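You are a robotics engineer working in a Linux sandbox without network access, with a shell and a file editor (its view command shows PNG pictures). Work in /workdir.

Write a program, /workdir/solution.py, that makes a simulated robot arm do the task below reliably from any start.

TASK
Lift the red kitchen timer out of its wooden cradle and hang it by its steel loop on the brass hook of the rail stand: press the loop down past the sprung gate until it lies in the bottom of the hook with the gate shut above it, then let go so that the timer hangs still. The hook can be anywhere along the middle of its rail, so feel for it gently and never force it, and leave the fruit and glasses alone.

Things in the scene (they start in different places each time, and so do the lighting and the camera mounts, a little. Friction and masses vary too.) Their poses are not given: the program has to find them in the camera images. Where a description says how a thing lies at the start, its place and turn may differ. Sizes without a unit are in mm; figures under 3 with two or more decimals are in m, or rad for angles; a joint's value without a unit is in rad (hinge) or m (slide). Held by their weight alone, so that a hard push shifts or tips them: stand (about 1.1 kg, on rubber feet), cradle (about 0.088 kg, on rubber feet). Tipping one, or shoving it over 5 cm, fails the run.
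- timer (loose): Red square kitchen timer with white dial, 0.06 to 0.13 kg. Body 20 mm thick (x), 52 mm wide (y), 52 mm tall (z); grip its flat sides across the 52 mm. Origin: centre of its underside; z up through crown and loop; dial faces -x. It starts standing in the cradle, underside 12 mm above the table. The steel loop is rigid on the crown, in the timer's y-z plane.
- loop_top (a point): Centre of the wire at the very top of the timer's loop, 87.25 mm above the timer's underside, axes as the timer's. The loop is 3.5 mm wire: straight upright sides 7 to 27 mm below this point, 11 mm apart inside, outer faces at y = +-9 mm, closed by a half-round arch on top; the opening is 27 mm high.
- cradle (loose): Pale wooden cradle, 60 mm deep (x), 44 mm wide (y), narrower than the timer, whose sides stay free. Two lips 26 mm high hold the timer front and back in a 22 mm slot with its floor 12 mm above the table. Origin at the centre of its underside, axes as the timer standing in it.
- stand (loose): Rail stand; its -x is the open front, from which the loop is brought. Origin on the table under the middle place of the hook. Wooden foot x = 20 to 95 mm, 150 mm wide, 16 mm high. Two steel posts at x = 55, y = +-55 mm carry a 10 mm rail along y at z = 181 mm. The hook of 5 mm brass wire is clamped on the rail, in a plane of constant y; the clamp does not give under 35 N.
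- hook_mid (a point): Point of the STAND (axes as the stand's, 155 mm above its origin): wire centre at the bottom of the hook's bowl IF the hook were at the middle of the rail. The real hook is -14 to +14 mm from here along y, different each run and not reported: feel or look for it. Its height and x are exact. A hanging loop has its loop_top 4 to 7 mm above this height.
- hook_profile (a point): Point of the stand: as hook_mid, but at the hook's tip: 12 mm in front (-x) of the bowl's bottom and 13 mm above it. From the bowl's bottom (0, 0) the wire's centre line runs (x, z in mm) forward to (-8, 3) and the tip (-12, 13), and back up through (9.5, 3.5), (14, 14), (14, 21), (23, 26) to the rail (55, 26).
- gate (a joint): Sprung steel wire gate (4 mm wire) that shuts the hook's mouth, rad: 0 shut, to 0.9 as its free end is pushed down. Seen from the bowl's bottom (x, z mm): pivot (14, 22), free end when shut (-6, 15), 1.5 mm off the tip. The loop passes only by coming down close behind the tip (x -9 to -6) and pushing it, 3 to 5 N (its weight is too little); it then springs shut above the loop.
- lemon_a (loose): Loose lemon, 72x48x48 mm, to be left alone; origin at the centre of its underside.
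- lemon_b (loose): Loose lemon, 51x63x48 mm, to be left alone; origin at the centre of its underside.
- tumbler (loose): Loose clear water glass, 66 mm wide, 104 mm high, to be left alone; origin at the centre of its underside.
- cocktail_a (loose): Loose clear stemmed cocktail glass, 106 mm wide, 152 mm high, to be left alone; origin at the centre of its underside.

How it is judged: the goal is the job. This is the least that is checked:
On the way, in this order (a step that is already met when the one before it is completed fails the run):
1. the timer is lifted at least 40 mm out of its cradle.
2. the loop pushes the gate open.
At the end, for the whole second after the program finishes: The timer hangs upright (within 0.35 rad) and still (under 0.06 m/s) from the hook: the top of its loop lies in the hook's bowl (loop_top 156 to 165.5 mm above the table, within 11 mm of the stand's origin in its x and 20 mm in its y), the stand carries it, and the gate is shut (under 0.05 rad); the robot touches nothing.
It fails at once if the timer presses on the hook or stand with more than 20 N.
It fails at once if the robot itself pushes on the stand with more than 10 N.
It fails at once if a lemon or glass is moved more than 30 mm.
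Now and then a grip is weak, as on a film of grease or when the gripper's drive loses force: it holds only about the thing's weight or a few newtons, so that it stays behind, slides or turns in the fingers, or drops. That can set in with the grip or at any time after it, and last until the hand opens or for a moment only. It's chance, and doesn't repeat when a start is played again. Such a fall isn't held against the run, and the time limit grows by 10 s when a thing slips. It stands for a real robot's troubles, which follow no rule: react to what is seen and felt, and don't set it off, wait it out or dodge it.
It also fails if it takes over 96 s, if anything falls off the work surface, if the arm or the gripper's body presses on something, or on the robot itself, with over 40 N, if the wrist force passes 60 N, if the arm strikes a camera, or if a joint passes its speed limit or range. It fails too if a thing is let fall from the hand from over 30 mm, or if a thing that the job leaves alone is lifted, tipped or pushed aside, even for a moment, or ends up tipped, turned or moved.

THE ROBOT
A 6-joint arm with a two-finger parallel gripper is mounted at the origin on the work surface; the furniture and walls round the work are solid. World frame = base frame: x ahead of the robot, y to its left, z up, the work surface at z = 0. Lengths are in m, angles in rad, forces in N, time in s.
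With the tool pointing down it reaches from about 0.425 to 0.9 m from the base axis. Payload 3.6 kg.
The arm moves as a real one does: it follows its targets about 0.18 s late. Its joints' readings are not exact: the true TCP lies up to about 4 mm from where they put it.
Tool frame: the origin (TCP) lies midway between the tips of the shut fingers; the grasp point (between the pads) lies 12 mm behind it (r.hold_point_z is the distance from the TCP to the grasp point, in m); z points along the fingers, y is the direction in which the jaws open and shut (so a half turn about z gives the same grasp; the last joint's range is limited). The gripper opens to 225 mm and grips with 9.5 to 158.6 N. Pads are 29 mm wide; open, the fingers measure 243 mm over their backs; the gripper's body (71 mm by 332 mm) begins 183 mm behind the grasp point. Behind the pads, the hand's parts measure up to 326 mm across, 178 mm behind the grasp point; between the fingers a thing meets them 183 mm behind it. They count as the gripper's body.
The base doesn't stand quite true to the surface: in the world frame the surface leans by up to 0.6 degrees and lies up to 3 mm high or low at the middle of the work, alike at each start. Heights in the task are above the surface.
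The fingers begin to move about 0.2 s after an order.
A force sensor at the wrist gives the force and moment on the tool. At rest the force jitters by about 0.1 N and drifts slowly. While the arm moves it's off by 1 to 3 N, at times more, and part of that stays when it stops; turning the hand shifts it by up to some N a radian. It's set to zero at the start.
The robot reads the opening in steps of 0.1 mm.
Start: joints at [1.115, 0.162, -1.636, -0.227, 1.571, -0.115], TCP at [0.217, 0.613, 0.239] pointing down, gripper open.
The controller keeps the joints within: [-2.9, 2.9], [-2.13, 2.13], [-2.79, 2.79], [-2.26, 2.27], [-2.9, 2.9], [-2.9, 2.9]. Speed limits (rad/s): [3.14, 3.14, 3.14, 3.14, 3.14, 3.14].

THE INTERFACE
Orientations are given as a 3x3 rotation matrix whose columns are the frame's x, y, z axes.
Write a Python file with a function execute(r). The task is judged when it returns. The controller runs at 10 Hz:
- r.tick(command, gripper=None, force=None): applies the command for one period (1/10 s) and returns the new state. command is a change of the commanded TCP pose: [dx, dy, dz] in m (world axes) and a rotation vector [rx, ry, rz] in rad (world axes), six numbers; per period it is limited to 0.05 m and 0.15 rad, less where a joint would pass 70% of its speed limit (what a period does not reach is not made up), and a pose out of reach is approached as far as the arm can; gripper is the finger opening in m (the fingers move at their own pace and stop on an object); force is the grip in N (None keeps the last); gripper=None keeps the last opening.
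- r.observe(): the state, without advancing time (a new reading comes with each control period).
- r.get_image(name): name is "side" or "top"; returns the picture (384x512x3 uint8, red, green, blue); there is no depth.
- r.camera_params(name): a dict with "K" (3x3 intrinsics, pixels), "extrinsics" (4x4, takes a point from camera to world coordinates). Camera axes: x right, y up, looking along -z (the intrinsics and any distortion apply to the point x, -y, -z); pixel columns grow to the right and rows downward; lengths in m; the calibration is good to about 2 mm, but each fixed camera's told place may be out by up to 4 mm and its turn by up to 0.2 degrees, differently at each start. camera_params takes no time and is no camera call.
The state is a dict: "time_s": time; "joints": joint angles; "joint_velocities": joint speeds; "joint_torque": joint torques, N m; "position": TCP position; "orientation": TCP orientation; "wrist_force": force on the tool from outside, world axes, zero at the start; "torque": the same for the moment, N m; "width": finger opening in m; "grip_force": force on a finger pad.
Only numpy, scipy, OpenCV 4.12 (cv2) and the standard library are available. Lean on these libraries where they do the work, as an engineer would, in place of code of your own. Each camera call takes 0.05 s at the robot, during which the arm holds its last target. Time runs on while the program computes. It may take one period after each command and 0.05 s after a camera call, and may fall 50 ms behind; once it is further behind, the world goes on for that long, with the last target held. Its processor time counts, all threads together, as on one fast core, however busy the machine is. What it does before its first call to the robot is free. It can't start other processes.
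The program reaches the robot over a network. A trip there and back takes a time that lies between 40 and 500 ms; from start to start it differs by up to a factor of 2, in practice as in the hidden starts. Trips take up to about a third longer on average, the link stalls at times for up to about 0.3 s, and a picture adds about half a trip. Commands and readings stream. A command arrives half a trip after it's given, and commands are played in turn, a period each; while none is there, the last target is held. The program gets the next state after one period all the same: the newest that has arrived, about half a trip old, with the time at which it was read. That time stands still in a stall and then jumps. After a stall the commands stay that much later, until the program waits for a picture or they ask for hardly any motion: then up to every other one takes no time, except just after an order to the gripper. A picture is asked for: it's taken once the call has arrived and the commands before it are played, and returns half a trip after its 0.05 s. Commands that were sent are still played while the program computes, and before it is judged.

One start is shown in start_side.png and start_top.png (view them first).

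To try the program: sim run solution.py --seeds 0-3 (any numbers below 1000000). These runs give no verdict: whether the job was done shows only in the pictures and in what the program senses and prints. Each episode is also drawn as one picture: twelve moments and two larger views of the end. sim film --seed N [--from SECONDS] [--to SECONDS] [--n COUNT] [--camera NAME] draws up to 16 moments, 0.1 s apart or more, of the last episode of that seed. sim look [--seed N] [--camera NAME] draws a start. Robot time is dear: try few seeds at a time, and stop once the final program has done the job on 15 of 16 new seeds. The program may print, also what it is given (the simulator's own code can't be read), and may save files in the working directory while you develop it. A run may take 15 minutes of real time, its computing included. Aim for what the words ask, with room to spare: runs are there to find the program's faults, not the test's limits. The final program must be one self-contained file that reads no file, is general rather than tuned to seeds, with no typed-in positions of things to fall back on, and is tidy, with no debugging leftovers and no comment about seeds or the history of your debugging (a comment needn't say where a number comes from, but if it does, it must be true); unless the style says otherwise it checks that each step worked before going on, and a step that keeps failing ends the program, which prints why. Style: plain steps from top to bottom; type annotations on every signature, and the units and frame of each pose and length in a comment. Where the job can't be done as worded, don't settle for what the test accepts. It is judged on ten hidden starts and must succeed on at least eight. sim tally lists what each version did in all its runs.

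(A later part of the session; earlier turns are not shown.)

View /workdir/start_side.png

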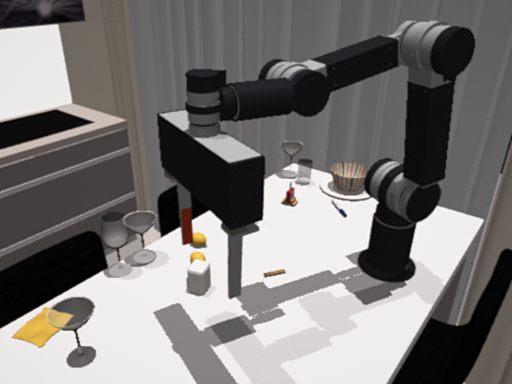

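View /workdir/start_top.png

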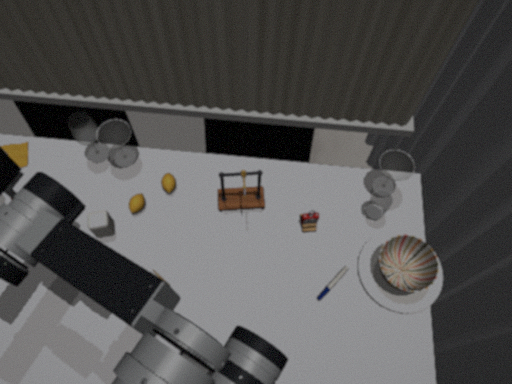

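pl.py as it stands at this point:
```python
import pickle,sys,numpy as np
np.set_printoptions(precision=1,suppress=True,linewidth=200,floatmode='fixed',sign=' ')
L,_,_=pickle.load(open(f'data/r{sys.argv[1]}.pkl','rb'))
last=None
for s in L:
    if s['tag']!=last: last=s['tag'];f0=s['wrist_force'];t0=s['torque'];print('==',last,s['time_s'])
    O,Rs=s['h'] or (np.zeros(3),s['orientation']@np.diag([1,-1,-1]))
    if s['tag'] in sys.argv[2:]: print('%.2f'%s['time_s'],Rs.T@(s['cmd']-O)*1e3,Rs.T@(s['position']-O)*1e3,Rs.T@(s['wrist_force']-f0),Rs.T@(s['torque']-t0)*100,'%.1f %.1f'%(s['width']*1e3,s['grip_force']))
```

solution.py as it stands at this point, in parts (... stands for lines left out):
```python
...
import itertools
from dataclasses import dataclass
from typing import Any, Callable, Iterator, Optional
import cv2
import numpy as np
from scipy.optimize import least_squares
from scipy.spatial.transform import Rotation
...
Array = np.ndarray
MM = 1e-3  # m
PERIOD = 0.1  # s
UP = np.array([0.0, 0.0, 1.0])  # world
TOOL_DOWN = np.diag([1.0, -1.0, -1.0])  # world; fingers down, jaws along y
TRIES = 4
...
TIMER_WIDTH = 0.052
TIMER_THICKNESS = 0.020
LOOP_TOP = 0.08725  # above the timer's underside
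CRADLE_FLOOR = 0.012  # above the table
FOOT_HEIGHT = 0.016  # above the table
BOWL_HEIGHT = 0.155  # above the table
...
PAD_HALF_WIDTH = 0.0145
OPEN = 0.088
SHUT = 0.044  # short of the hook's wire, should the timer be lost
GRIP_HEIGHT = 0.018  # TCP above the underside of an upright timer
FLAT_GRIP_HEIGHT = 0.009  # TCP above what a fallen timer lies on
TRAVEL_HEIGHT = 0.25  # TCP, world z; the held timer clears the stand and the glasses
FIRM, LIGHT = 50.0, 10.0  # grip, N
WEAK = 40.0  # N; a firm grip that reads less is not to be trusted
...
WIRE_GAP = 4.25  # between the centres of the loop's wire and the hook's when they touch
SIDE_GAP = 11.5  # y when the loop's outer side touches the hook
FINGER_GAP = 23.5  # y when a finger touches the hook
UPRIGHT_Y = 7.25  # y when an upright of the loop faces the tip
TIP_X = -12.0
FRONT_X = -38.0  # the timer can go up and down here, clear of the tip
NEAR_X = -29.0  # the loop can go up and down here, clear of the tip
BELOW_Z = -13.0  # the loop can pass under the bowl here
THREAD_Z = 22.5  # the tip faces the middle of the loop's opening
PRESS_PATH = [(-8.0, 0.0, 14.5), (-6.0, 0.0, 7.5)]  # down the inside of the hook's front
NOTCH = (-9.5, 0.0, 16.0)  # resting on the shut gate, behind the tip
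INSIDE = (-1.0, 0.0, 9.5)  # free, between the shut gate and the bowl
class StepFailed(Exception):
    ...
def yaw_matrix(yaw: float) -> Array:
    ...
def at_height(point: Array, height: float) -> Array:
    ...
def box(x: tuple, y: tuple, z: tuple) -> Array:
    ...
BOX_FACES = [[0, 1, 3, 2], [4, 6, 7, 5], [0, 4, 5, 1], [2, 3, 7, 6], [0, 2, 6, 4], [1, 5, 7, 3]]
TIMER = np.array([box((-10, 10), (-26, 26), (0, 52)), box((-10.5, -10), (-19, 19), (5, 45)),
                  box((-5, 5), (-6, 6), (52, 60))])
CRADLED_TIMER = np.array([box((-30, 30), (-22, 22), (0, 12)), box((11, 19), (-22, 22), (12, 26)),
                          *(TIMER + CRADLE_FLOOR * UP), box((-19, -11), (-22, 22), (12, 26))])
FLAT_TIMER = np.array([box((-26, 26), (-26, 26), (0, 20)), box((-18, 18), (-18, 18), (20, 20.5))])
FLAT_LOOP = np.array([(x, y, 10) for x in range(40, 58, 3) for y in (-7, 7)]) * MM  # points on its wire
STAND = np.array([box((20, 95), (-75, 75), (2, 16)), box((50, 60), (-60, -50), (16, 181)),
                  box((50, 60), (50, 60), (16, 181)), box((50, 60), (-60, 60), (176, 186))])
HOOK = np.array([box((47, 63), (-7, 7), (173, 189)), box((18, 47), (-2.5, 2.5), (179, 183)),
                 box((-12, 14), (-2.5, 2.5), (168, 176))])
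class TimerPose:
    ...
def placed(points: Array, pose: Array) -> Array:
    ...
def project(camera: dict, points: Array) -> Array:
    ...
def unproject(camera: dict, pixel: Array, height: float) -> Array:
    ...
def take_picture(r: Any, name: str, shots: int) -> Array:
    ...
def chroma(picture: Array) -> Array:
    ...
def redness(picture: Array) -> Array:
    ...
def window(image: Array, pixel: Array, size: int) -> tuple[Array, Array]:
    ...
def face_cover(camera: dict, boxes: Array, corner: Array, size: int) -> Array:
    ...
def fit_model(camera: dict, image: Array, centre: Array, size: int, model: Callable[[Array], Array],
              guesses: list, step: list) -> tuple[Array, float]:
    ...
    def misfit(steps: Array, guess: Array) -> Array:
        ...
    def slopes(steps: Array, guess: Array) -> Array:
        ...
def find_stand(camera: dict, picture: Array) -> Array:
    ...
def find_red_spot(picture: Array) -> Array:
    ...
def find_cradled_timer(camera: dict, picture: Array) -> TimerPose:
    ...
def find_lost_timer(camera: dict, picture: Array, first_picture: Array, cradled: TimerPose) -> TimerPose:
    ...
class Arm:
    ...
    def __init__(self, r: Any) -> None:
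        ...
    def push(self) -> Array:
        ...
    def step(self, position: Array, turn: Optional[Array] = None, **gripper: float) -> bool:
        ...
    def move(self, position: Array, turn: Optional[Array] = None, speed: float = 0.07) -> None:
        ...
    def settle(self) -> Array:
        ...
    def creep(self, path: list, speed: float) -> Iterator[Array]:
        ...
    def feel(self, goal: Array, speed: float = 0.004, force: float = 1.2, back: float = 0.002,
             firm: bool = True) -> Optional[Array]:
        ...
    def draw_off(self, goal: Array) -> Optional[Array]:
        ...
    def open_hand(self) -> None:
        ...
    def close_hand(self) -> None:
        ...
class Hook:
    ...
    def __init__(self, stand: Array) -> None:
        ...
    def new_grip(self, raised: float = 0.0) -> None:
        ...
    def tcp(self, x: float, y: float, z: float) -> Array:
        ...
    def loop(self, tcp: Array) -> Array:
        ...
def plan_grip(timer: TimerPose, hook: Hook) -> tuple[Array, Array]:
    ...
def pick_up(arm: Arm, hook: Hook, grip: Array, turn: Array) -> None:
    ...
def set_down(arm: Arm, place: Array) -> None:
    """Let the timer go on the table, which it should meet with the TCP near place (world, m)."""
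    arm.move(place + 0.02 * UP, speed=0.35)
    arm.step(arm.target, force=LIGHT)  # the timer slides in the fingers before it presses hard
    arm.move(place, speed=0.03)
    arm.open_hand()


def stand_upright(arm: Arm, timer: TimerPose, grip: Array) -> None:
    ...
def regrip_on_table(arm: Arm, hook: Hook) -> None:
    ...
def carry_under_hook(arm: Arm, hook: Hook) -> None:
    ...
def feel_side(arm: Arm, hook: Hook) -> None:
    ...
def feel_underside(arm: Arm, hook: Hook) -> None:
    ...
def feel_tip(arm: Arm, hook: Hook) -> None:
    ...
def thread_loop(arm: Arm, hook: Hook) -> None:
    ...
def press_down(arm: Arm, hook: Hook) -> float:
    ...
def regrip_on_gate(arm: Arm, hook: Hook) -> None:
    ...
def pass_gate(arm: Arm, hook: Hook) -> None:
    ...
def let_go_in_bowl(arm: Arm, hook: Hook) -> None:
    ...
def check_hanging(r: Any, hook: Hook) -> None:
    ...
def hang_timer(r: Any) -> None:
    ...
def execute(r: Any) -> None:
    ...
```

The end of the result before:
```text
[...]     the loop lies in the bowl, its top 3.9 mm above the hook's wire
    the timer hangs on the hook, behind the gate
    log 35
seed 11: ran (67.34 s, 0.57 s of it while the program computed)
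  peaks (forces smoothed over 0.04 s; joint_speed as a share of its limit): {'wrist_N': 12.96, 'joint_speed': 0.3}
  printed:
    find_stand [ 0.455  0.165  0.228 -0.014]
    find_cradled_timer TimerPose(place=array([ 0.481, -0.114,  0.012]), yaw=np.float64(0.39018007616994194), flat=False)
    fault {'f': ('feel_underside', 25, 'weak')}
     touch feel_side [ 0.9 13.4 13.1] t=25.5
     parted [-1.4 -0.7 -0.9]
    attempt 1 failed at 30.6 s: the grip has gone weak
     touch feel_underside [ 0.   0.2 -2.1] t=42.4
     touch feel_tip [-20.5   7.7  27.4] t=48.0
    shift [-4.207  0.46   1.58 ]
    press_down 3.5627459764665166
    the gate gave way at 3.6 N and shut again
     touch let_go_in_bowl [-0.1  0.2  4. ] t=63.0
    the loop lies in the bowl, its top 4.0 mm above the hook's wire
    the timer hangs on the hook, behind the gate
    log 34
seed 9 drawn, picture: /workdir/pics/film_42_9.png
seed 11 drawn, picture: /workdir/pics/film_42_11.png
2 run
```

```bash
cd /workdir; python3 - <<'E'
s=open('solution.py').read()
s=s.replace("arm.move(place + 0.02 * UP, speed=0.35)","arm.move(place + 0.035 * UP, speed=0.35)").replace("arm.move(place, speed=0.03)","arm.move(place, speed=0.045)")
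open('solution.py','w').write(s)
E
sed -n '/moving and feeling/,$p' solution.py; awk 'length>120' solution.py; python3 -m pyflakes solution.py 2>&1 | head
```

```bash
cd /workdir; sim run solution.py --seeds 100-107
```

```text
# ---------------------------------------------------------------- moving and feeling

class Arm:
    """Commands the TCP by its pose in the world (m), and watches over the grip."""

    def __init__(self, r: Any) -> None:
        self.r = r
        self.state = r.observe()
        self.home, self.home_turn = self.state["position"].copy(), self.state["orientation"].copy()
        self.target, self.turn = self.home, self.home_turn
        self.idle_force = np.zeros(3)  # world: the wrist's reading when nothing is touched
        self.holding = False

    def push(self) -> Array:
        """The force (world) with which something pushes on the hand or the timer."""
        return self.state["wrist_force"] - self.idle_force

    def step(self, position: Array, turn: Optional[Array] = None, **gripper: float) -> bool:
        """Command a pose for one period; True if a new reading has come."""
        turn = self.turn if turn is None else turn
        before = self.state["time_s"]
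        spin = Rotation.from_matrix(turn @ self.turn.T).as_rotvec()
        self.state = self.r.tick([*(position - self.target), *spin], **gripper)
        self.target, self.turn = position, turn
        if self.holding and self.state["width"] < TIMER_WIDTH - 0.004:
            self.holding = False
            raise StepFailed("the timer slipped out of the fingers")
        return self.state["time_s"] > before

    def move(self, position: Array, turn: Optional[Array] = None, speed: float = 0.07) -> None:
        """Go straight through free space, starting and stopping smoothly; speed is the peak."""
        start, start_turn = self.target, self.turn
        spin = np.zeros(3) if turn is None else Rotation.from_matrix(turn @ start_turn.T).as_rotvec()
        duration = np.pi / 2 * max(np.linalg.norm(position - start) / speed, np.linalg.norm(spin) / 1.1)  # s
        for phase in np.linspace(0, np.pi, int(duration / PERIOD) + 4)[1:]:
            part = (1 - np.cos(phase)) / 2
            self.step(start + part * (position - start), Rotation.from_rotvec(part * spin).as_matrix() @ start_turn)

    def settle(self) -> Array:
        """Wait for the arm to arrive; returns the wrist force there (world)."""
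        readings = []
        for _ in range(25):
            if self.step(self.target):
                readings = readings[-2:] + [self.state]
            miss = max((np.linalg.norm(s["position"] - self.target) for s in readings), default=np.inf)  # m
            if len(readings) == 3 and miss < 1.5 * MM:
                break
        if miss > 4 * MM:  # the controller has cut a command short: go on from where the arm is
            self.target, self.turn = self.state["position"], self.state["orientation"]
            raise StepFailed("the arm does not reach its target")
        return np.mean([s["wrist_force"] for s in readings], axis=0)

    def creep(self, path: list, speed: float) -> Iterator[Array]:
        """Follow points (world, m) at a steady speed, yielding the TCP (world, m) of each new reading."""
        for start, goal in itertools.pairwise([self.target, *path]):
            count = int(np.linalg.norm(goal - start) / speed / PERIOD) + 1
            for position in np.linspace(start, goal, count + 1)[1:]:
                if self.step(position):
                    yield self.state["position"]
        for _ in range(10):
            if self.step(self.target):
                yield self.state["position"]
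            if np.linalg.norm(self.state["position"] - self.target) < MM:
                break

    def feel(self, goal: Array, speed: float = 0.004, force: float = 1.2, back: float = 0.002,
             firm: bool = True) -> Optional[Array]:
        """Creep towards goal (world, m) until something pushes back, then aim for back (m) short of it.

        Returns the TCP at first touch (world, m), or None if the way was free. A touch needs
        two readings in a row, because a joint that breaks loose jolts the sensor for one.
        With firm, a weak grip is a failure: the touch would turn the timer instead of being felt.
        """
        self.idle_force = self.settle()
        direction = (goal - self.target) / np.linalg.norm(goal - self.target)
        free, touch = self.state["position"], None
        for position in self.creep([goal], speed):
            if firm and self.state["grip_force"] < WEAK:
                raise StepFailed("the grip has gone weak")
            if np.linalg.norm(self.push()) < force:
                free, touch = position, None
            elif touch is None:
                touch = (free + position) / 2
            else:
                self.step(touch - back * direction)
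                return touch
        return None

    def draw_off(self, goal: Array) -> Optional[Array]:
        """Creep towards goal (world, m) until a touch ends; returns the TCP there (world, m), if it does."""
        touching = self.state["position"]
        for position in self.creep([goal], 0.003):
            if np.linalg.norm(self.push()) < 0.7:
                return (touching + position) / 2
            touching = position
        return None

    def open_hand(self) -> None:
        """Open the fingers and wait until they are well clear of the timer."""
        self.holding = False
        self.step(self.target, gripper=OPEN, force=FIRM)
        for _ in range(25):
            if self.state["width"] > TIMER_WIDTH + 0.008:
                return
            self.step(self.target)
        raise StepFailed("the fingers do not open")

    def close_hand(self) -> None:
        """Grip the timer across its width, anew if the grip has no force."""
        for _ in range(TRIES):
            self.step(self.target, gripper=SHUT, force=FIRM)
            steady = 0
            for _ in range(18):
                self.step(self.target)
                gripped = self.state["grip_force"] > WEAK and abs(self.state["width"] - TIMER_WIDTH) < 0.003
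                steady = steady + 1 if gripped else 0
                if steady == 4:
                    self.holding = True
                    return
            missed = self.state["width"] < TIMER_WIDTH - 0.004
            self.open_hand()
            if missed:
                break
        raise StepFailed("the fingers get no firm hold on the timer's sides")


class Hook:
    """The hook frame: first as the camera has it, then as the touches correct it."""

    def __init__(self, stand: Array) -> None:
        self.stand = stand  # as find_stand gives it
        self.axes = yaw_matrix(stand[2])  # world
        self.bowl = placed(np.array([0.0, stand[3], BOWL_HEIGHT]), stand)  # world, m, as seen
        self.shift = np.zeros(3)  # of the felt frame from the seen one; stand's axes, mm
        self.side_known = False

    def new_grip(self, raised: float = 0.0) -> None:
        """Forget what depended on the last grip; the new one is raised (m) above GRIP_HEIGHT."""
        self.shift = np.array([0.0, self.shift[1] if self.side_known else 0.0, raised / MM])

    def tcp(self, x: float, y: float, z: float) -> Array:
        """The TCP (world, m) that puts the loop at a place (hook frame, mm)."""
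        return self.bowl - (LOOP_TOP - GRIP_HEIGHT) * UP + self.axes @ (self.shift + [x, y, z]) * MM

    def loop(self, tcp: Array) -> Array:
        """The loop's place (hook frame, mm) for a TCP (world, m)."""
        return self.axes.T @ (tcp - self.tcp(0, 0, 0)) / MM


# ---------------------------------------------------------------- getting the timer in hand

def plan_grip(timer: TimerPose, hook: Hook) -> tuple[Array, Array]:
    """The TCP (world, m) and orientation that grip the timer from above, clear of the stand."""
    outward = np.arctan2(timer.place[1], timer.place[0])
    yaw = outward + (timer.yaw - outward + np.pi / 2) % np.pi - np.pi / 2
    height = timer.place[2] + (FLAT_GRIP_HEIGHT if timer.flat else GRIP_HEIGHT)  # world z, m

    # The patches of table that the closing fingers sweep, with a margin; hand's frame, m.
    sweep = np.array([(x, side * y, 0) for x in np.linspace(-0.018, 0.018, 10)
                      for y in np.linspace(0.019, 0.056, 10) for side in (-1, 1)])
    for offset in (0.0, -0.005, 0.005, -0.01, 0.01):  # along the jaws, m; closing draws the timer over
        grip = at_height(placed(np.array([0.0, offset, 0.0]), [*timer.place[:2], yaw]), height)  # world, m
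        x, y, _ = ((placed(sweep, [*grip[:2], yaw]) - at_height(hook.stand, 0.0)) @ hook.axes).T  # stand's frame, m
        under_rail = (abs(x - 0.055) < 0.007) & (abs(y) < 0.062)
        under_hook = (x > -0.015) & (x < 0.055) & (abs(y - hook.stand[3]) < 0.003)
        over_foot = (x > 0.018) & (x < 0.097) & (abs(y) < 0.077)
        if not np.any(under_rail | under_hook):
            if np.any(over_foot):
                grip[2] = max(height, FOOT_HEIGHT + FLAT_GRIP_HEIGHT)
            return grip, yaw_matrix(yaw) @ TOOL_DOWN
    raise StepFailed("the timer lies where the stand is in the fingers' way")


def pick_up(arm: Arm, hook: Hook, grip: Array, turn: Array) -> None:
    """Grip the timer with the TCP at grip (world, m) and lift it free."""
    arm.step(arm.target, gripper=OPEN)
    arm.move(at_height(grip, TRAVEL_HEIGHT), turn, 0.45)
    arm.move(grip, speed=0.28)
    arm.settle()
    arm.close_hand()
    arm.move(grip + 0.04 * UP, speed=0.1)
    x, y, z = hook.loop(arm.target)
    if -80 < x < 50 and abs(y) < 80:  # it had fallen under the hook
        arm.move(hook.tcp(-80, y, z), speed=0.15)


def set_down(arm: Arm, place: Array) -> None:
    """Let the timer go on the table, which it should meet with the TCP near place (world, m)."""
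    arm.move(place + 0.035 * UP, speed=0.35)
    arm.step(arm.target, force=LIGHT)  # the timer slides in the fingers before it presses hard
    arm.move(place, speed=0.045)
    arm.open_hand()


def stand_upright(arm: Arm, timer: TimerPose, grip: Array) -> None:
    """Turn a flat timer, picked up with the TCP at grip (world, m), into an upright one in the hand.

    It is laid on the free table by the hand's start, gripped with the hand leaning an eighth
    of a turn one way, stood up with it leaning the other way, and gripped again from above.
    """
    spot = at_height(0.85 * arm.home, 0.0)  # world, m
    turn = yaw_matrix(np.arctan2(spot[1], spot[0]) - np.pi / 2) @ TOOL_DOWN
    loopward = turn @ arm.turn.T @ yaw_matrix(timer.yaw)[:, 0]  # world
    lean = Rotation.from_rotvec(np.pi / 4 * np.cross(UP, loopward)).as_matrix()
    arm.move(at_height(arm.target, TRAVEL_HEIGHT), speed=0.4)
    arm.move(at_height(spot, TRAVEL_HEIGHT), turn, 0.5)
    set_down(arm, at_height(spot, grip[2]))

    height = 0.006 + PAD_HALF_WIDTH * np.sin(np.pi / 4)  # TCP, world z, m; the pads' corners clear the table
    arm.move(at_height(spot, height + 0.01), lean @ turn)
    arm.move(at_height(spot, height))
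    arm.settle()
    arm.close_hand()
    arm.move(at_height(spot, 0.05), speed=0.15)
    arm.move(arm.target, lean.T @ turn)
    set_down(arm, at_height(spot, TIMER_WIDTH / 2))

    standing = spot + (height - TIMER_THICKNESS / 2) * loopward  # world, m
    arm.move(at_height(standing, GRIP_HEIGHT + 0.005), turn)
    arm.move(at_height(standing, GRIP_HEIGHT))
    arm.settle()
    arm.close_hand()


def regrip_on_table(arm: Arm, hook: Hook) -> None:
    """Stand a timer that has shifted in the fingers in front of the stand, and grip it afresh."""
    _, y, z = hook.loop(arm.target)
    arm.move(hook.tcp(FRONT_X, y, z))
    set_down(arm, at_height(arm.target, GRIP_HEIGHT))
    arm.settle()
    arm.close_hand()


# ---------------------------------------------------------------- hanging it

def carry_under_hook(arm: Arm, hook: Hook) -> None:
    """Bring the loop under the bowl from the front, with the hook between the fingers."""
    front, turn = hook.tcp(FRONT_X, 0, BELOW_Z), hook.axes @ TOOL_DOWN  # world, m
    if np.linalg.norm((front - arm.target)[:2]) > 0.06:
        arm.move(at_height(arm.target, TRAVEL_HEIGHT), speed=0.3)
        arm.move(at_height(front, TRAVEL_HEIGHT), turn, 0.35)
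        arm.move(front + 0.03 * UP, speed=0.25)
    arm.move(front, turn, 0.12)
    arm.move(hook.tcp(0, 0, BELOW_Z))


def feel_side(arm: Arm, hook: Hook) -> None:
    """Find the hook's y: raise the loop beside it, and touch it with the loop's outer side."""
    room = (SIDE_GAP + FINGER_GAP) / 2  # hook y, mm: the hook is midway between loop and finger
    beside_z = 12.0  # hook z, mm: the loop's uprights are level with the bowl
    arm.move(hook.tcp(0, 10, BELOW_Z))
    finger = arm.feel(hook.tcp(0, room, BELOW_Z), speed=0.003)
    if finger is not None:
        room += hook.loop(finger)[1] - FINGER_GAP
    for y in (room, room + 8, room + 16):  # further out each time the loop's arch meets the hook
        arm.move(hook.tcp(0, y, BELOW_Z))
        if arm.feel(hook.tcp(0, y, beside_z), speed=0.006) is None:
            break
    else:
        raise StepFailed("the loop finds no room beside the hook")
    if arm.feel(hook.tcp(0, y - 15, beside_z), back=-0.001) is None:
        raise StepFailed("the loop's side did not meet the hook")
    # Even a light touch can turn the stand a little, so the hook is where the touch ends.
    parting = arm.draw_off(arm.target + 0.008 * hook.axes[:, 1])
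    if parting is None:
        raise StepFailed("the loop's side does not come free of the hook")
    hook.shift[1] += hook.loop(parting)[1] - SIDE_GAP
    hook.side_known = True
    arm.move(hook.tcp(0, SIDE_GAP + 4, beside_z))
    arm.move(hook.tcp(0, SIDE_GAP + 4, BELOW_Z))
    arm.move(hook.tcp(0, 0, BELOW_Z))


def feel_underside(arm: Arm, hook: Hook) -> None:
    """Find the hook's z: touch the bowl from below with the top of the loop."""
    touch = arm.feel(hook.tcp(0, 0, 10 - WIRE_GAP), speed=0.003, back=0.0)
    if touch is None:
        hook.side_known = False
        raise StepFailed("the loop's top did not meet the hook")
    hook.shift[2] += hook.loop(touch)[2] + WIRE_GAP
    arm.move(hook.tcp(NEAR_X, 0, -18))  # aslant: sticking joints make a move straight down begin upwards


def feel_tip(arm: Arm, hook: Hook) -> None:
    """Find the hook's x: touch its tip from the front with an upright of the loop."""
    level_z = 27.0  # hook z, mm: the tip is halfway up the upright
    arm.move(hook.tcp(NEAR_X, UPRIGHT_Y, level_z))
    touch = arm.feel(hook.tcp(-1, UPRIGHT_Y, level_z))
    if touch is None:
        raise StepFailed("the loop's upright did not meet the hook's tip")
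    error = hook.loop(touch)[0] - (TIP_X - WIRE_GAP)  # hook x, mm
    hook.shift[0] += error
    hook.shift[2] -= error ** 2 / 32  # the underside was felt that far from the round bowl's lowest point
    arm.move(hook.tcp(TIP_X - 9, UPRIGHT_Y, level_z))


def thread_loop(arm: Arm, hook: Hook) -> None:
    """Feel the tip and pass the loop's opening over it, to above the gate's free end."""
    for _ in range(2):
        feel_tip(arm, hook)
        arm.move(hook.tcp(TIP_X - 9, 0, THREAD_Z))
        if arm.feel(hook.tcp(-7.5, 0, THREAD_Z), speed=0.006) is None:
            return
        backward, sideways, _ = hook.axes.T @ arm.push()
        arm.move(hook.tcp(NEAR_X, 0, THREAD_Z))
        if abs(sideways) < abs(backward):
            break
        print("the loop grazed the hook's tip: correcting sideways")
        hook.shift[1] += 2.5 * np.sign(sideways)
    hook.side_known = False
    raise StepFailed("the loop caught on the hook's tip")


def press_down(arm: Arm, hook: Hook) -> float:
    """Press down until the gate gives way; returns the most it pushed back."""
    peak, last = 0.0, 0.0
    for position in arm.creep([hook.tcp(*point) for point in PRESS_PATH], 0.003):
        push = np.linalg.norm(arm.push())
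        peak = max(peak, min(push, last))
        snapped = peak > 1.5 and max(push, last) < 0.8 and hook.loop(position)[2] < 15
        if snapped or push > 6:
            break
        last = push
    return peak


def regrip_on_gate(arm: Arm, hook: Hook) -> None:
    """Let a timer that slid in the fingers hang on the shut gate, and grip it afresh."""
    arm.move(hook.tcp(-6.5, 0, INSIDE[2] + 1))
    arm.settle()
    arm.draw_off(hook.tcp(-7, 0, 20))
    arm.open_hand()
    arm.move(hook.tcp(*NOTCH))
    arm.settle()
    arm.close_hand()


def pass_gate(arm: Arm, hook: Hook) -> None:
    """Press the loop past the gate: it has passed when, having been resisted, it is free inside the hook."""
    arm.idle_force = arm.settle()
    for _ in range(TRIES):
        peak = press_down(arm, hook)
        if peak < 0.8:
            break
        arm.move(hook.tcp(*INSIDE), speed=0.015)
        # A timer that slides on the gate leaves its weight there; only a firm push rules that out.
        if np.linalg.norm(arm.settle() - arm.idle_force) < (1.0 if peak > 2.3 else 0.5):
            print(f"the gate gave way at {peak:.1f} N and shut again")
            return
        print("the loop is still on the gate: gripping afresh")
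        regrip_on_gate(arm, hook)
    arm.move(hook.tcp(-7.5, 0, THREAD_Z), speed=0.015)
    raise StepFailed("the loop did not get past the gate")


def let_go_in_bowl(arm: Arm, hook: Hook) -> None:
    """Lower the loop until it touches the bowl, open the hand and lift it away."""
    touch = arm.feel(hook.tcp(0, 0, 1), speed=0.002, force=0.8, back=0.0, firm=False)
    if touch is None:
        print("the bowl was not felt, but the loop is behind the gate: letting go")
    else:
        print(f"the loop lies in the bowl, its top {hook.loop(touch)[2]:.1f} mm above the hook's wire")
    arm.open_hand()
    arm.move(at_height(arm.target, TRAVEL_HEIGHT), speed=0.25)
    arm.settle()


def check_hanging(r: Any, hook: Hook) -> None:
    """See in the side camera that the red case hangs under the hook."""
    body = hook.bowl + (WIRE_GAP * MM - LOOP_TOP + TIMER_WIDTH / 2) * UP  # world, m
    patch, _ = window(redness(take_picture(r, "side", 1)), project(r.camera_params("side"), body), 20)
    if np.count_nonzero(patch > 0.08) < 12:
        raise StepFailed("the timer is not to be seen under the hook")


def hang_timer(r: Any) -> None:
    """The job, begun again from wherever the timer is if a step on the way to the gate fails."""
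    arm = Arm(r)
    camera = r.camera_params("top")
    first_picture = take_picture(r, "top", 2)
    hook = Hook(find_stand(camera, first_picture))
    timer = cradled = find_cradled_timer(camera, first_picture)

    for attempt in range(1, TRIES + 1):
        try:
            if arm.holding:
                regrip_on_table(arm, hook)
                hook.new_grip()
            else:
                if attempt > 1:
                    arm.move(at_height(arm.target, TRAVEL_HEIGHT), speed=0.35)
                    arm.move(arm.home, arm.home_turn, 0.5)
                    arm.settle()
                    timer = find_lost_timer(camera, take_picture(r, "top", 2), first_picture, cradled)
                grip, turn = plan_grip(timer, hook)
                pick_up(arm, hook, grip, turn)
                if timer.flat:
                    stand_upright(arm, timer, grip)
                hook.new_grip(0.0 if timer.flat else grip[2] - timer.place[2] - GRIP_HEIGHT)
            carry_under_hook(arm, hook)
            if not hook.side_known:
                feel_side(arm, hook)
            feel_underside(arm, hook)
            thread_loop(arm, hook)
            pass_gate(arm, hook)
            break
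        except StepFailed as why:
            print(f"attempt {attempt} failed at {arm.state['time_s']:.1f} s: {why}")
    else:
        raise StepFailed(f"{TRIES} attempts failed")

    let_go_in_bowl(arm, hook)
    check_hanging(r, hook)


def execute(r: Any) -> None:
    """Do the job and say how it ended."""
    try:
        hang_timer(r)
        print("the timer hangs on the hook, behind the gate")
    except StepFailed as why:
        print(f"stopped: {why}")
```

```text
seed 100: ran (59.94 s, 0.62 s of it while the program computed)
  peaks (forces smoothed over 0.04 s; joint_speed as a share of its limit): {'wrist_N': 10.19, 'joint_speed': 0.36}
  printed:
    the gate gave way at 3.2 N and shut again
    the loop lies in the bowl, its top 4.3 mm above the hook's wire
    the timer hangs on the hook, behind the gate
seed 101: ran (57.68 s, 0.62 s of it while the program computed)
  peaks (forces smoothed over 0.04 s; joint_speed as a share of its limit): {'wrist_N': 8.72, 'joint_speed': 0.27}
  printed:
    the gate gave way at 2.7 N and shut again
    the loop lies in the bowl, its top 4.5 mm above the hook's wire
    the timer hangs on the hook, behind the gate
seed 102: ran (59.11 s, 0.63 s of it while the program computed)
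  peaks (forces smoothed over 0.04 s; joint_speed as a share of its limit): {'wrist_N': 8.99, 'joint_speed': 0.28}
  printed:
    the gate gave way at 3.3 N and shut again
    the loop lies in the bowl, its top 4.1 mm above the hook's wire
    the timer hangs on the hook, behind the gate
seed 103: stopped at 96.01 s: out of time (96.01 s, 0.67 s of it while the program computed)
  peaks (forces smoothed over 0.04 s; joint_speed as a share of its limit): {'wrist_N': 28.12, 'joint_speed': 0.4}
  printed:
    attempt 1 failed at 16.0 s: the grip has gone weak
    attempt 2 failed at 31.9 s: the arm does not reach its target
    attempt 3 failed at 38.3 s: the arm does not reach its target
    the gate gave way at 3.4 N and shut again
    the loop lies in the bowl, its top 4.1 mm above the hook's wire
seed 104: ran (58.96 s, 0.53 s of it while the program computed)
  peaks (forces smoothed over 0.04 s; joint_speed as a share of its limit): {'wrist_N': 9.67, 'joint_speed': 0.24}
  printed:
    the gate gave way at 3.6 N and shut again
    the loop lies in the bowl, its top 4.1 mm above the hook's wire
    the timer hangs on the hook, behind the gate
seed 105: stopped at 96.01 s: out of time (96.01 s, 0.37 s of it while the program computed)
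  peaks (forces smoothed over 0.04 s; joint_speed as a share of its limit): {'wrist_N': 5.0, 'joint_speed': 0.23}
  printed:
    the loop grazed the hook's tip: correcting sideways
    the loop grazed the hook's tip: correcting sideways
    attempt 1 failed at 54.5 s: the loop caught on the hook's tip
seed 106: ran (62.04 s, 0.67 s of it while the program computed)
  peaks (forces smoothed over 0.04 s; joint_speed as a share of its limit): {'wrist_N': 9.05, 'joint_speed': 0.29}
  printed:
    the gate gave way at 3.3 N and shut again
    the loop lies in the bowl, its top 4.0 mm above the hook's wire
    the timer hangs on the hook, behind the gate
seed 107: ran (59.63 s, 0.66 s of it while the program computed)
  peaks (forces smoothed over 0.04 s; joint_speed as a share of its limit): {'wrist_N': 7.96, 'joint_speed': 0.25}
  printed:
    the gate gave way at 3.4 N and shut again
    the loop lies in the bowl, its top 3.8 mm above the hook's wire
    the timer hangs on the hook, behind the gate
seed 100 drawn, picture: /workdir/pics/film_50_100.png
seed 101 drawn, picture: /workdir/pics/film_50_101.png
seed 102 drawn, picture: /workdir/pics/film_50_102.png
seed 103 drawn, picture: /workdir/pics/film_50_103.png
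seed 104 drawn, picture: /workdir/pics/film_50_104.png
seed 105 drawn, picture: /workdir/pics/film_50_105.png
seed 106 drawn, picture: /workdir/pics/film_50_106.png
seed 107 drawn, picture: /workdir/pics/film_50_107.png
8 run
```

```bash
cd /workdir; sim film --seed 103 --from 14 --to 44 --n 16 --camera side; sed -i 's/            s.n+=1/            s.n+=1\n            if s.L and s.L[-1]["time_s"]>STOP: raise RuntimeError("dev stop")/; s/^FAULT=None/FAULT=None;STOP=93/' wrap.py; (cat solution.py wrap.py; echo STOP=56) > dev.py; sim run dev.py --seeds 105 | grep -v '^  *\(File\|\^\|~\)' | head -30
```

View /workdir/pics/film_50_103.png

```text
picture: /workdir/pics/part_8_103.png
seed 105: ran (57.56 s, 0.31 s of it while the program computed)
  peaks (forces smoothed over 0.04 s; joint_speed as a share of its limit): {'wrist_N': 7.59, 'joint_speed': 0.23}
  printed:
    find_stand [ 0.482 -0.122  0.015 -0.011]
    find_cradled_timer TimerPose(place=array([0.537, 0.226, 0.012]), yaw=np.float64(0.075466577110466), flat=False)
     touch feel_side [ 0.1  8.5 12.5] t=25.8
     parted [-0.2 -0.5 -0.1]
     touch feel_underside [ 0.1  0.4 -5.9] t=31.7
     touch feel_tip [-12.3   7.4  27.5] t=39.4
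    shift [ 3.925 -4.304 -2.119]
    press_down 3.3417484449507446
    the gate gave way at 3.3 N and shut again
     touch let_go_in_bowl [0.  0.3 3.9] t=54.1
    the loop lies in the bowl, its top 3.9 mm above the hook's wire
    Traceback (most recent call last):
    RuntimeError: dev stop
    log 36
seed 105 drawn, picture: /workdir/pics/film_51_105.png
1 run
```

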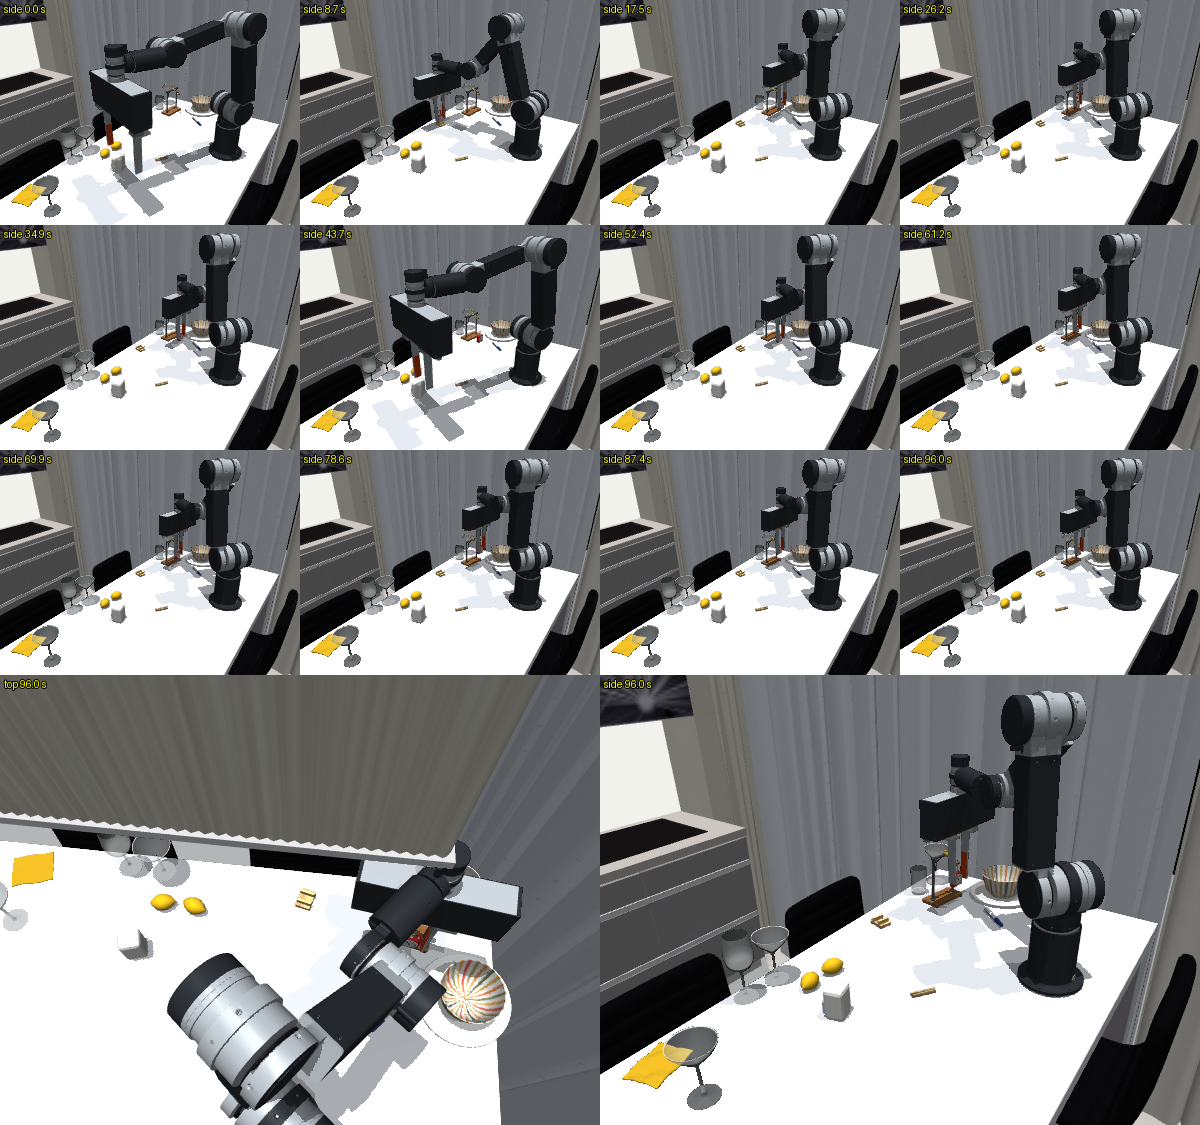

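```bash
cd /workdir; python3 pl.py 36 feel_side feel_underside feel_tip | awk '($1>23.5 && $1<28)||($1>31.2 && $1<33)||($1>38.9&&$1<40.2)||($1>42&&$1<43.7)'; (cat solution.py wrap.py fault.py; echo "STOP=42;FAULTS=[(0,0,'feel_side',3,'weak')]"|sed "s/(0,0,/(0,0,/") > dev.py; sim run dev.py --seeds 103 | grep -v '^  *\(File\|\^\|~\)' | head -30
```

```text
23.55 [-0.0 14.3 12.0] [  0.7  17.6  13.0] [-0.1  0.5  0.6] [ 0.5  5.2 -0.2] 51.9 49.9
23.62 [  0.0  13.9  12.0] [  0.7  17.2  13.1] [-0.3  0.6  0.3] [ 1.9  4.3  0.3] 51.9 49.9
23.73 [-0.0 13.6 12.0] [  0.6  16.3  13.2] [-0.2  0.4  0.4] [ 0.3  4.9 -1.6] 51.9 49.9
23.84 [-0.0 13.2 12.0] [  0.6  15.4  13.3] [-0.4  0.2  0.4] [-0.5  5.3 -0.3] 51.9 49.9
23.94 [  0.0  12.8  12.0] [  0.5  14.8  13.5] [-0.3  0.1  0.4] [-0.5  4.5 -0.4] 51.9 49.9
24.05 [-0.0 12.4 12.0] [  0.5  14.1  13.6] [-0.7  0.5  0.2] [ 0.6  5.8  0.2] 51.9 49.9
24.13 [-0.0 12.0 12.0] [  0.5  13.7  13.7] [-0.5  0.2  0.4] [ 0.5  5.2 -0.1] 51.9 49.9
24.20 [-0.0 11.6 12.0] [  0.5  13.4  13.8] [-0.3  0.4  0.5] [ 0.6  5.4 -0.3] 51.9 49.9
24.32 [-0.0 11.2 12.0] [  0.6  12.9  13.7] [-0.1  0.4  0.3] [-1.5  6.5  0.7] 51.9 49.9
24.45 [-0.0 10.8 12.0] [  0.3  12.5  13.1] [-0.2  0.1  0.4] [ 0.6  5.4 -0.1] 51.9 49.9
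24.52 [-0.0 10.4 12.0] [  0.2  12.3  12.9] [ 0.0  0.2  0.2] [ 0.0  5.8  0.7] 51.9 49.9
24.64 [-0.0 10.0 12.0] [  0.1  11.8  12.6] [-0.1  0.6  0.1] [-0.4  3.8  0.6] 51.9 49.9
24.73 [  0.0   9.6  12.0] [  0.1  11.5  12.6] [-0.3  0.2  0.3] [-0.9  4.5  0.8] 51.9 49.9
24.83 [-0.0  9.2 12.0] [  0.1  11.1  12.5] [-0.2  0.5  0.3] [-0.0  3.6  1.0] 51.9 49.9
24.93 [-0.0  8.8 12.0] [  0.1  10.7  12.5] [-0.3  0.5  0.5] [ 0.7  5.0  0.7] 51.9 49.9
25.02 [  0.0   8.4  12.0] [  0.1  10.4  12.5] [-0.1  0.3  0.4] [ 0.6  5.0  1.1] 51.9 49.9
25.15 [-0.0  8.0 12.0] [  0.1   9.9  12.5] [-0.4  0.3  0.2] [-0.3  5.3  1.1] 51.9 49.9
25.23 [-0.0  7.6 12.0] [  0.1   9.6  12.5] [-0.6  0.4  0.5] [ 0.0  4.5  0.3] 51.9 49.9
25.33 [-0.0  7.2 12.0] [  0.1   9.2  12.5] [-0.4  0.0  0.3] [-0.1  4.4  0.6] 51.9 49.9
25.45 [-0.0  6.8 12.0] [  0.1   8.7  12.5] [-0.3  0.4  0.4] [-0.2  3.8  0.6] 51.9 49.9
25.54 [  0.0   6.4  12.0] [  0.1   8.4  12.4] [-0.2  1.9  0.5] [39.2  2.3 -0.1] 51.9 49.9
25.63 [-0.0  6.1 12.0] [  0.0   8.1  12.4] [-0.2  4.0  0.7] [104.4   0.9  -0.8] 51.9 49.9
25.75 [  0.1   7.5  12.5] [  0.0   7.7  12.4] [-0.2  3.8  1.2] [ 105.8    0.4    0.5] 51.9 49.9
25.83 [  0.1   7.8  12.5] [  0.0   7.4  12.4] [-0.1  3.8  0.7] [105.1  -1.1   0.0] 51.9 49.9
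25.94 [  0.1   8.1  12.5] [  0.1   7.0  12.4] [-0.3  3.3  0.3] [94.6 -0.1 -0.5] 51.9 49.9
26.05 [  0.1   8.4  12.5] [  0.1   6.9  12.5] [-0.1  3.6  0.0] [101.9   3.8  -1.1] 51.9 49.9
26.10 [  0.1   8.7  12.5] [  0.1   6.9  12.5] [-0.2  3.7  0.2] [102.3   5.2  -0.4] 51.9 49.9
26.25 [  0.1   9.0  12.5] [  0.1   6.9  12.5] [-0.3  3.8 -0.1] [102.6   4.6  -0.4] 51.9 49.9
26.35 [  0.1   9.3  12.5] [-0.1  7.0 12.3] [ 0.1  2.6  0.6] [75.5 -7.7 -0.3] 51.9 49.9
26.45 [  0.1   9.6  12.5] [-0.2  7.4 12.2] [-0.3  0.8  0.1] [ 8.5  5.6 -0.5] 51.9 49.9
26.54 [  0.0  14.3  12.3] [-0.0 12.3 12.2] [ 0.0  0.1  0.5] [-0.5  4.9  0.5] 51.9 49.9
26.62 [  0.0  15.1  12.1] [  0.1  12.9  12.2] [-0.3  0.6  0.4] [ 0.4  4.0  0.1] 51.9 49.9
26.74 [  0.0  15.5  12.0] [  0.2  13.6  12.2] [-0.1  0.2  0.1] [ 0.5  4.7  0.4] 51.9 49.9
26.85 [  0.0  15.5  11.0] [  0.4  14.1  12.2] [ 0.0  0.1  0.5] [-0.7  3.9  0.2] 51.9 49.9
26.95 [  0.0  15.5   8.3] [  0.6  14.4  12.7] [-0.5  0.3  0.3] [-1.0  6.5  1.0] 51.9 49.9
27.05 [  0.0  15.5   4.3] [  0.9  14.8  13.1] [-0.1  0.5  0.3] [ 1.7  5.7 -0.2] 51.9 49.9
27.14 [ 0.0 15.5 -0.5] [  0.9  15.1  13.1] [-0.2  0.3  0.2] [ 2.3  5.4 -0.0] 51.9 49.9
27.24 [ 0.0 15.5 -5.3] [  1.3  15.0  13.1] [-0.2  0.5  0.2] [ 1.5  4.4 -0.2] 51.9 49.9
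27.34 [ 0.0 15.5 -9.3] [  2.0  14.8  11.5] [-0.5  0.4  1.5] [ 0.4  5.1 -0.0] 51.9 49.9
27.43 [  0.0  15.5 -12.0] [  1.4  15.0   7.0] [-0.9  0.1 -0.1] [ 1.6  7.3  0.3] 51.9 49.9
27.52 [  0.0  15.5 -13.0] [  0.9  15.3   2.3] [-0.4  0.2  0.4] [ 0.9  6.1  0.9] 51.9 49.9
27.60 [  0.0  14.5 -13.0] [ 0.5 15.4 -2.2] [-0.2  0.2  0.4] [ 0.6  6.2  0.2] 51.9 49.9
27.75 [ -0.0  11.6 -13.0] [ 0.1 15.6 -8.5] [-0.4  0.4  0.0] [-0.1  4.0  0.4] 51.9 49.9
27.82 [  0.0   7.8 -13.0] [  0.1  15.6 -10.2] [-0.3  0.2  0.4] [ 0.2  4.1 -0.2] 51.9 49.9
27.93 [ -0.0   3.9 -13.0] [  0.2  15.6 -11.8] [-0.3  0.4  0.1] [ 0.7  4.7  0.2] 51.9 49.9
31.24 [ 0.0  0.0 -5.9] [ 0.2  0.4 -6.5] [ 0.0  1.0 -0.0] [ 1.0  2.3 -0.1] 51.9 49.9
31.34 [ 0.0  0.0 -5.6] [ 0.2  0.4 -6.2] [ 0.0  0.8 -0.1] [ 2.1  2.5 -1.0] 51.9 49.9
31.43 [ 0.0  0.0 -5.3] [ 0.1  0.4 -6.0] [ 0.0  0.7 -0.7] [ 0.0 -1.5  0.0] 51.9 49.9
31.52 [ 0.0  0.0 -5.0] [ 0.0  0.4 -5.8] [ 0.2  0.9 -2.0] [-1.3 -4.0 -0.4] 51.9 49.9
31.65 [ 0.0  0.0 -4.7] [-0.2  0.5 -5.6] [ 0.1  0.7 -4.1] [-1.0 -7.3 -0.5] 51.9 49.9
31.74 [ 0.1  0.4 -5.9] [-0.3  0.6 -5.4] [ 0.1  1.1 -4.3] [ 9.3 -3.1 -0.0] 51.9 49.9
31.82 [-0.6  0.4 -4.6] [-0.1  0.5 -3.4] [-0.4  0.9 -3.9] [ 8.1  7.7 -0.2] 51.9 49.9
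31.93 [-2.7  0.4 -5.6] [ 0.0  0.4 -3.0] [-0.6  1.3 -2.8] [  6.0  17.6   0.9] 51.9 49.9
32.02 [-5.9  0.3 -7.1] [ 0.1  0.4 -2.9] [-0.7  1.2 -2.8] [ 4.3 21.7 -0.2] 51.9 49.9
32.13 [-10.0   0.3  -9.0] [ 0.1  0.4 -2.9] [-0.9  1.0 -2.9] [ 4.6 25.1 -0.1] 51.9 49.9
32.23 [-14.5   0.2 -11.1] [ 0.1  0.2 -2.9] [-0.5  1.9 -3.1] [17.5 27.8 -0.1] 51.9 49.9
32.35 [-19.0   0.1 -13.2] [-1.6 -0.3 -3.7] [-0.4  0.2 -0.9] [-11.2  14.1   0.1] 51.9 49.9
32.44 [-23.0   0.1 -15.2] [-4.9 -0.2 -5.4] [ 0.5  1.0  0.6] [ 0.4 -2.5  0.5] 51.9 49.9
32.52 [-26.2   0.0 -16.7] [-8.4  0.0 -7.3] [ 0.2  1.3  0.3] [ 1.9  1.0  0.3] 51.9 49.9
32.64 [-28.3   0.0 -17.7] [-14.4   0.3 -10.4] [ 0.2  1.1  0.2] [ 0.3  1.8  0.0] 51.9 49.9
32.72 [-29.0   0.0 -18.0] [-17.8   0.3 -12.1] [-0.3  1.4 -0.2] [ 1.3  4.1 -0.1] 51.9 49.9
32.80 [-29.0   0.1 -17.3] [-21.2   0.3 -13.8] [ 0.0  0.0  0.0] [ 0.0  0.0  0.0] 51.9 49.9
32.94 [-29.0   0.4 -15.4] [-25.7   0.4 -16.0] [-0.4 -0.5  0.1] [-0.1  1.2 -0.1] 51.9 49.9
39.04 [-11.0   7.3  27.0] [-12.5   7.4  27.5] [ 0.1 -0.3  0.2] [ 0.3  0.3 -0.5] 51.9 49.9
39.14 [-10.6   7.2  27.0] [-12.2   7.4  27.5] [-0.9 -0.5  0.3] [-0.8 26.0 -1.4] 51.9 49.9
39.24 [-10.2   7.3  27.0] [-11.9   7.4  27.4] [-1.8 -0.5  0.3] [-1.1 59.5 -2.7] 51.9 49.9
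39.35 [-14.3   7.4  27.5] [-11.5   7.5  27.3] [-2.5 -0.3  0.4] [ 3.6 77.0 -3.1] 51.9 49.9
39.43 [-18.9   7.3  27.7] [-15.1   7.5  27.8] [-2.5 -0.2  0.2] [ 4.3 76.2 -2.6] 51.9 49.9
39.54 [-20.3   7.3  27.2] [-14.8   7.5  27.8] [-2.1 -0.2  0.5] [ 5.8 70.7 -2.4] 51.9 49.9
39.64 [-21.0   7.3  27.0] [-14.8   7.5  27.8] [-2.2 -0.3  0.2] [ 5.6 70.7 -2.4] 51.9 49.9
39.71 [-21.0   6.2  26.3] [-14.7   7.4  28.2] [-1.1 -0.7 -0.1] [-1.0 56.8 -2.8] 51.9 49.9
39.83 [-21.0   3.6  24.8] [-15.3   7.6  29.4] [-1.4 -0.1  0.0] [10.8 53.2 -1.8] 51.9 49.9
39.94 [-21.0   1.1  23.2] [-17.7   7.9  28.6] [ 0.4 -0.5  0.4] [ 3.6 -1.2 -0.3] 51.9 49.9
40.05 [-21.0  -0.0  22.5] [-19.6   7.3  27.6] [ 0.6 -0.0 -0.9] [ 5.1 -3.2 -0.6] 51.9 49.9
40.11 [-21.0  -0.0  22.5] [-19.9   6.3  27.3] [ 0.7  0.2 -0.4] [ 4.4 -1.8 -0.4] 51.9 49.9
42.02 [-14.0  -0.0  22.5] [-16.9   0.2  22.5] [ 0.4 -0.2 -0.1] [-0.1 -4.6  0.2] 51.9 49.9
42.13 [-13.4  -0.0  22.5] [-16.0   0.3  22.7] [ 0.5 -0.1 -0.2] [ 0.1 -5.1  0.0] 51.9 49.9
42.22 [-12.8  -0.0  22.5] [-15.3   0.4  22.8] [ 0.2 -0.2 -0.4] [ 0.4 -2.7  0.3] 51.9 49.9
42.33 [-12.2  -0.0  22.5] [-14.3   0.3  23.1] [ 0.3 -0.5  0.1] [ 0.0 -3.5 -0.2] 51.9 49.9
42.33 [-11.6  -0.0  22.5] [-14.3   0.3  23.1] [ 0.3 -0.5  0.1] [ 0.0 -3.5 -0.2] 51.9 49.9
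42.54 [-11.0  -0.0  22.5] [-13.1   0.4  23.0] [ 0.1 -0.5  0.1] [-0.2 -3.7 -0.6] 51.9 49.9
42.62 [-10.4  -0.0  22.5] [-12.6   0.4  23.0] [ 0.3 -0.7 -0.1] [ 0.2 -3.2 -0.8] 51.9 49.9
42.74 [-9.8 -0.0 22.5] [-12.0   0.4  23.0] [ 0.4 -0.6 -0.4] [ 0.7 -3.6 -0.1] 51.9 49.9
42.84 [-9.3 -0.0 22.5] [-11.5   0.4  23.0] [ 0.4 -0.5  0.1] [-0.1 -4.7  0.0] 51.9 49.9
42.93 [-8.7 -0.0 22.5] [-11.0   0.4  22.9] [ 0.3 -0.4  0.1] [-0.2 -4.2 -1.0] 51.9 49.9
43.05 [-8.1 -0.0 22.5] [-10.1   0.3  23.1] [ 0.3 -0.3  0.3] [-1.1 -5.1  0.1] 51.9 49.9
43.08 [-7.5  0.0 22.5] [-9.8  0.3 23.1] [ 0.5 -0.3  0.2] [-0.9 -5.9 -0.2] 51.9 49.9
43.23 [-7.5  0.0 22.5] [-9.0  0.3 23.1] [-0.1 -0.2 -0.4] [ 0.3 -4.1 -0.5] 51.9 49.9
43.31 [-7.5  0.0 22.5] [-8.6  0.3 23.1] [ 0.3 -0.3  0.0] [-0.7 -4.2 -0.8] 51.9 49.9
43.42 [-7.5  0.0 22.5] [-8.0  0.4 23.1] [ 0.2 -0.1  0.1] [ 0.7 -3.2 -0.1] 51.9 49.9
43.54 [-7.5  0.0 22.5] [-7.6  0.4 23.0] [ 0.5 -0.3 -0.1] [-0.4 -4.4 -0.7] 51.9 49.9
43.60 [-7.5  0.0 22.5] [-7.4  0.4 23.0] [ 0.3 -0.5 -0.1] [ 0.1 -3.7 -0.2] 51.9 49.9
43.60 [-7.5  0.0 22.5] [-7.4  0.4 23.0] [ 0.3 -0.5 -0.1] [ 0.1 -3.7 -0.2] 51.9 49.9
seed 103: ran (43.8 s, 0.57 s of it while the program computed)
  peaks (forces smoothed over 0.04 s; joint_speed as a share of its limit): {'wrist_N': 28.41, 'joint_speed': 0.4}
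  printed:
    find_stand [ 0.474 -0.263 -0.134 -0.011]
    find_cradled_timer TimerPose(place=array([0.606, 0.021, 0.012]), yaw=np.float64(-0.23987028983793374), flat=False)
    fault {'f': ('feel_side', 3, 'weak')}
    attempt 1 failed at 16.0 s: the grip has gone weak
     touch feel_side [  0.1  17.6 -12.2] t=28.9
    attempt 2 failed at 31.8 s: the arm does not reach its target
    attempt 3 failed at 38.2 s: the arm does not reach its target
    Traceback (most recent call last):
    RuntimeError: dev stop
    log 37
seed 103 drawn, picture: /workdir/pics/film_52_103.png
1 run
```

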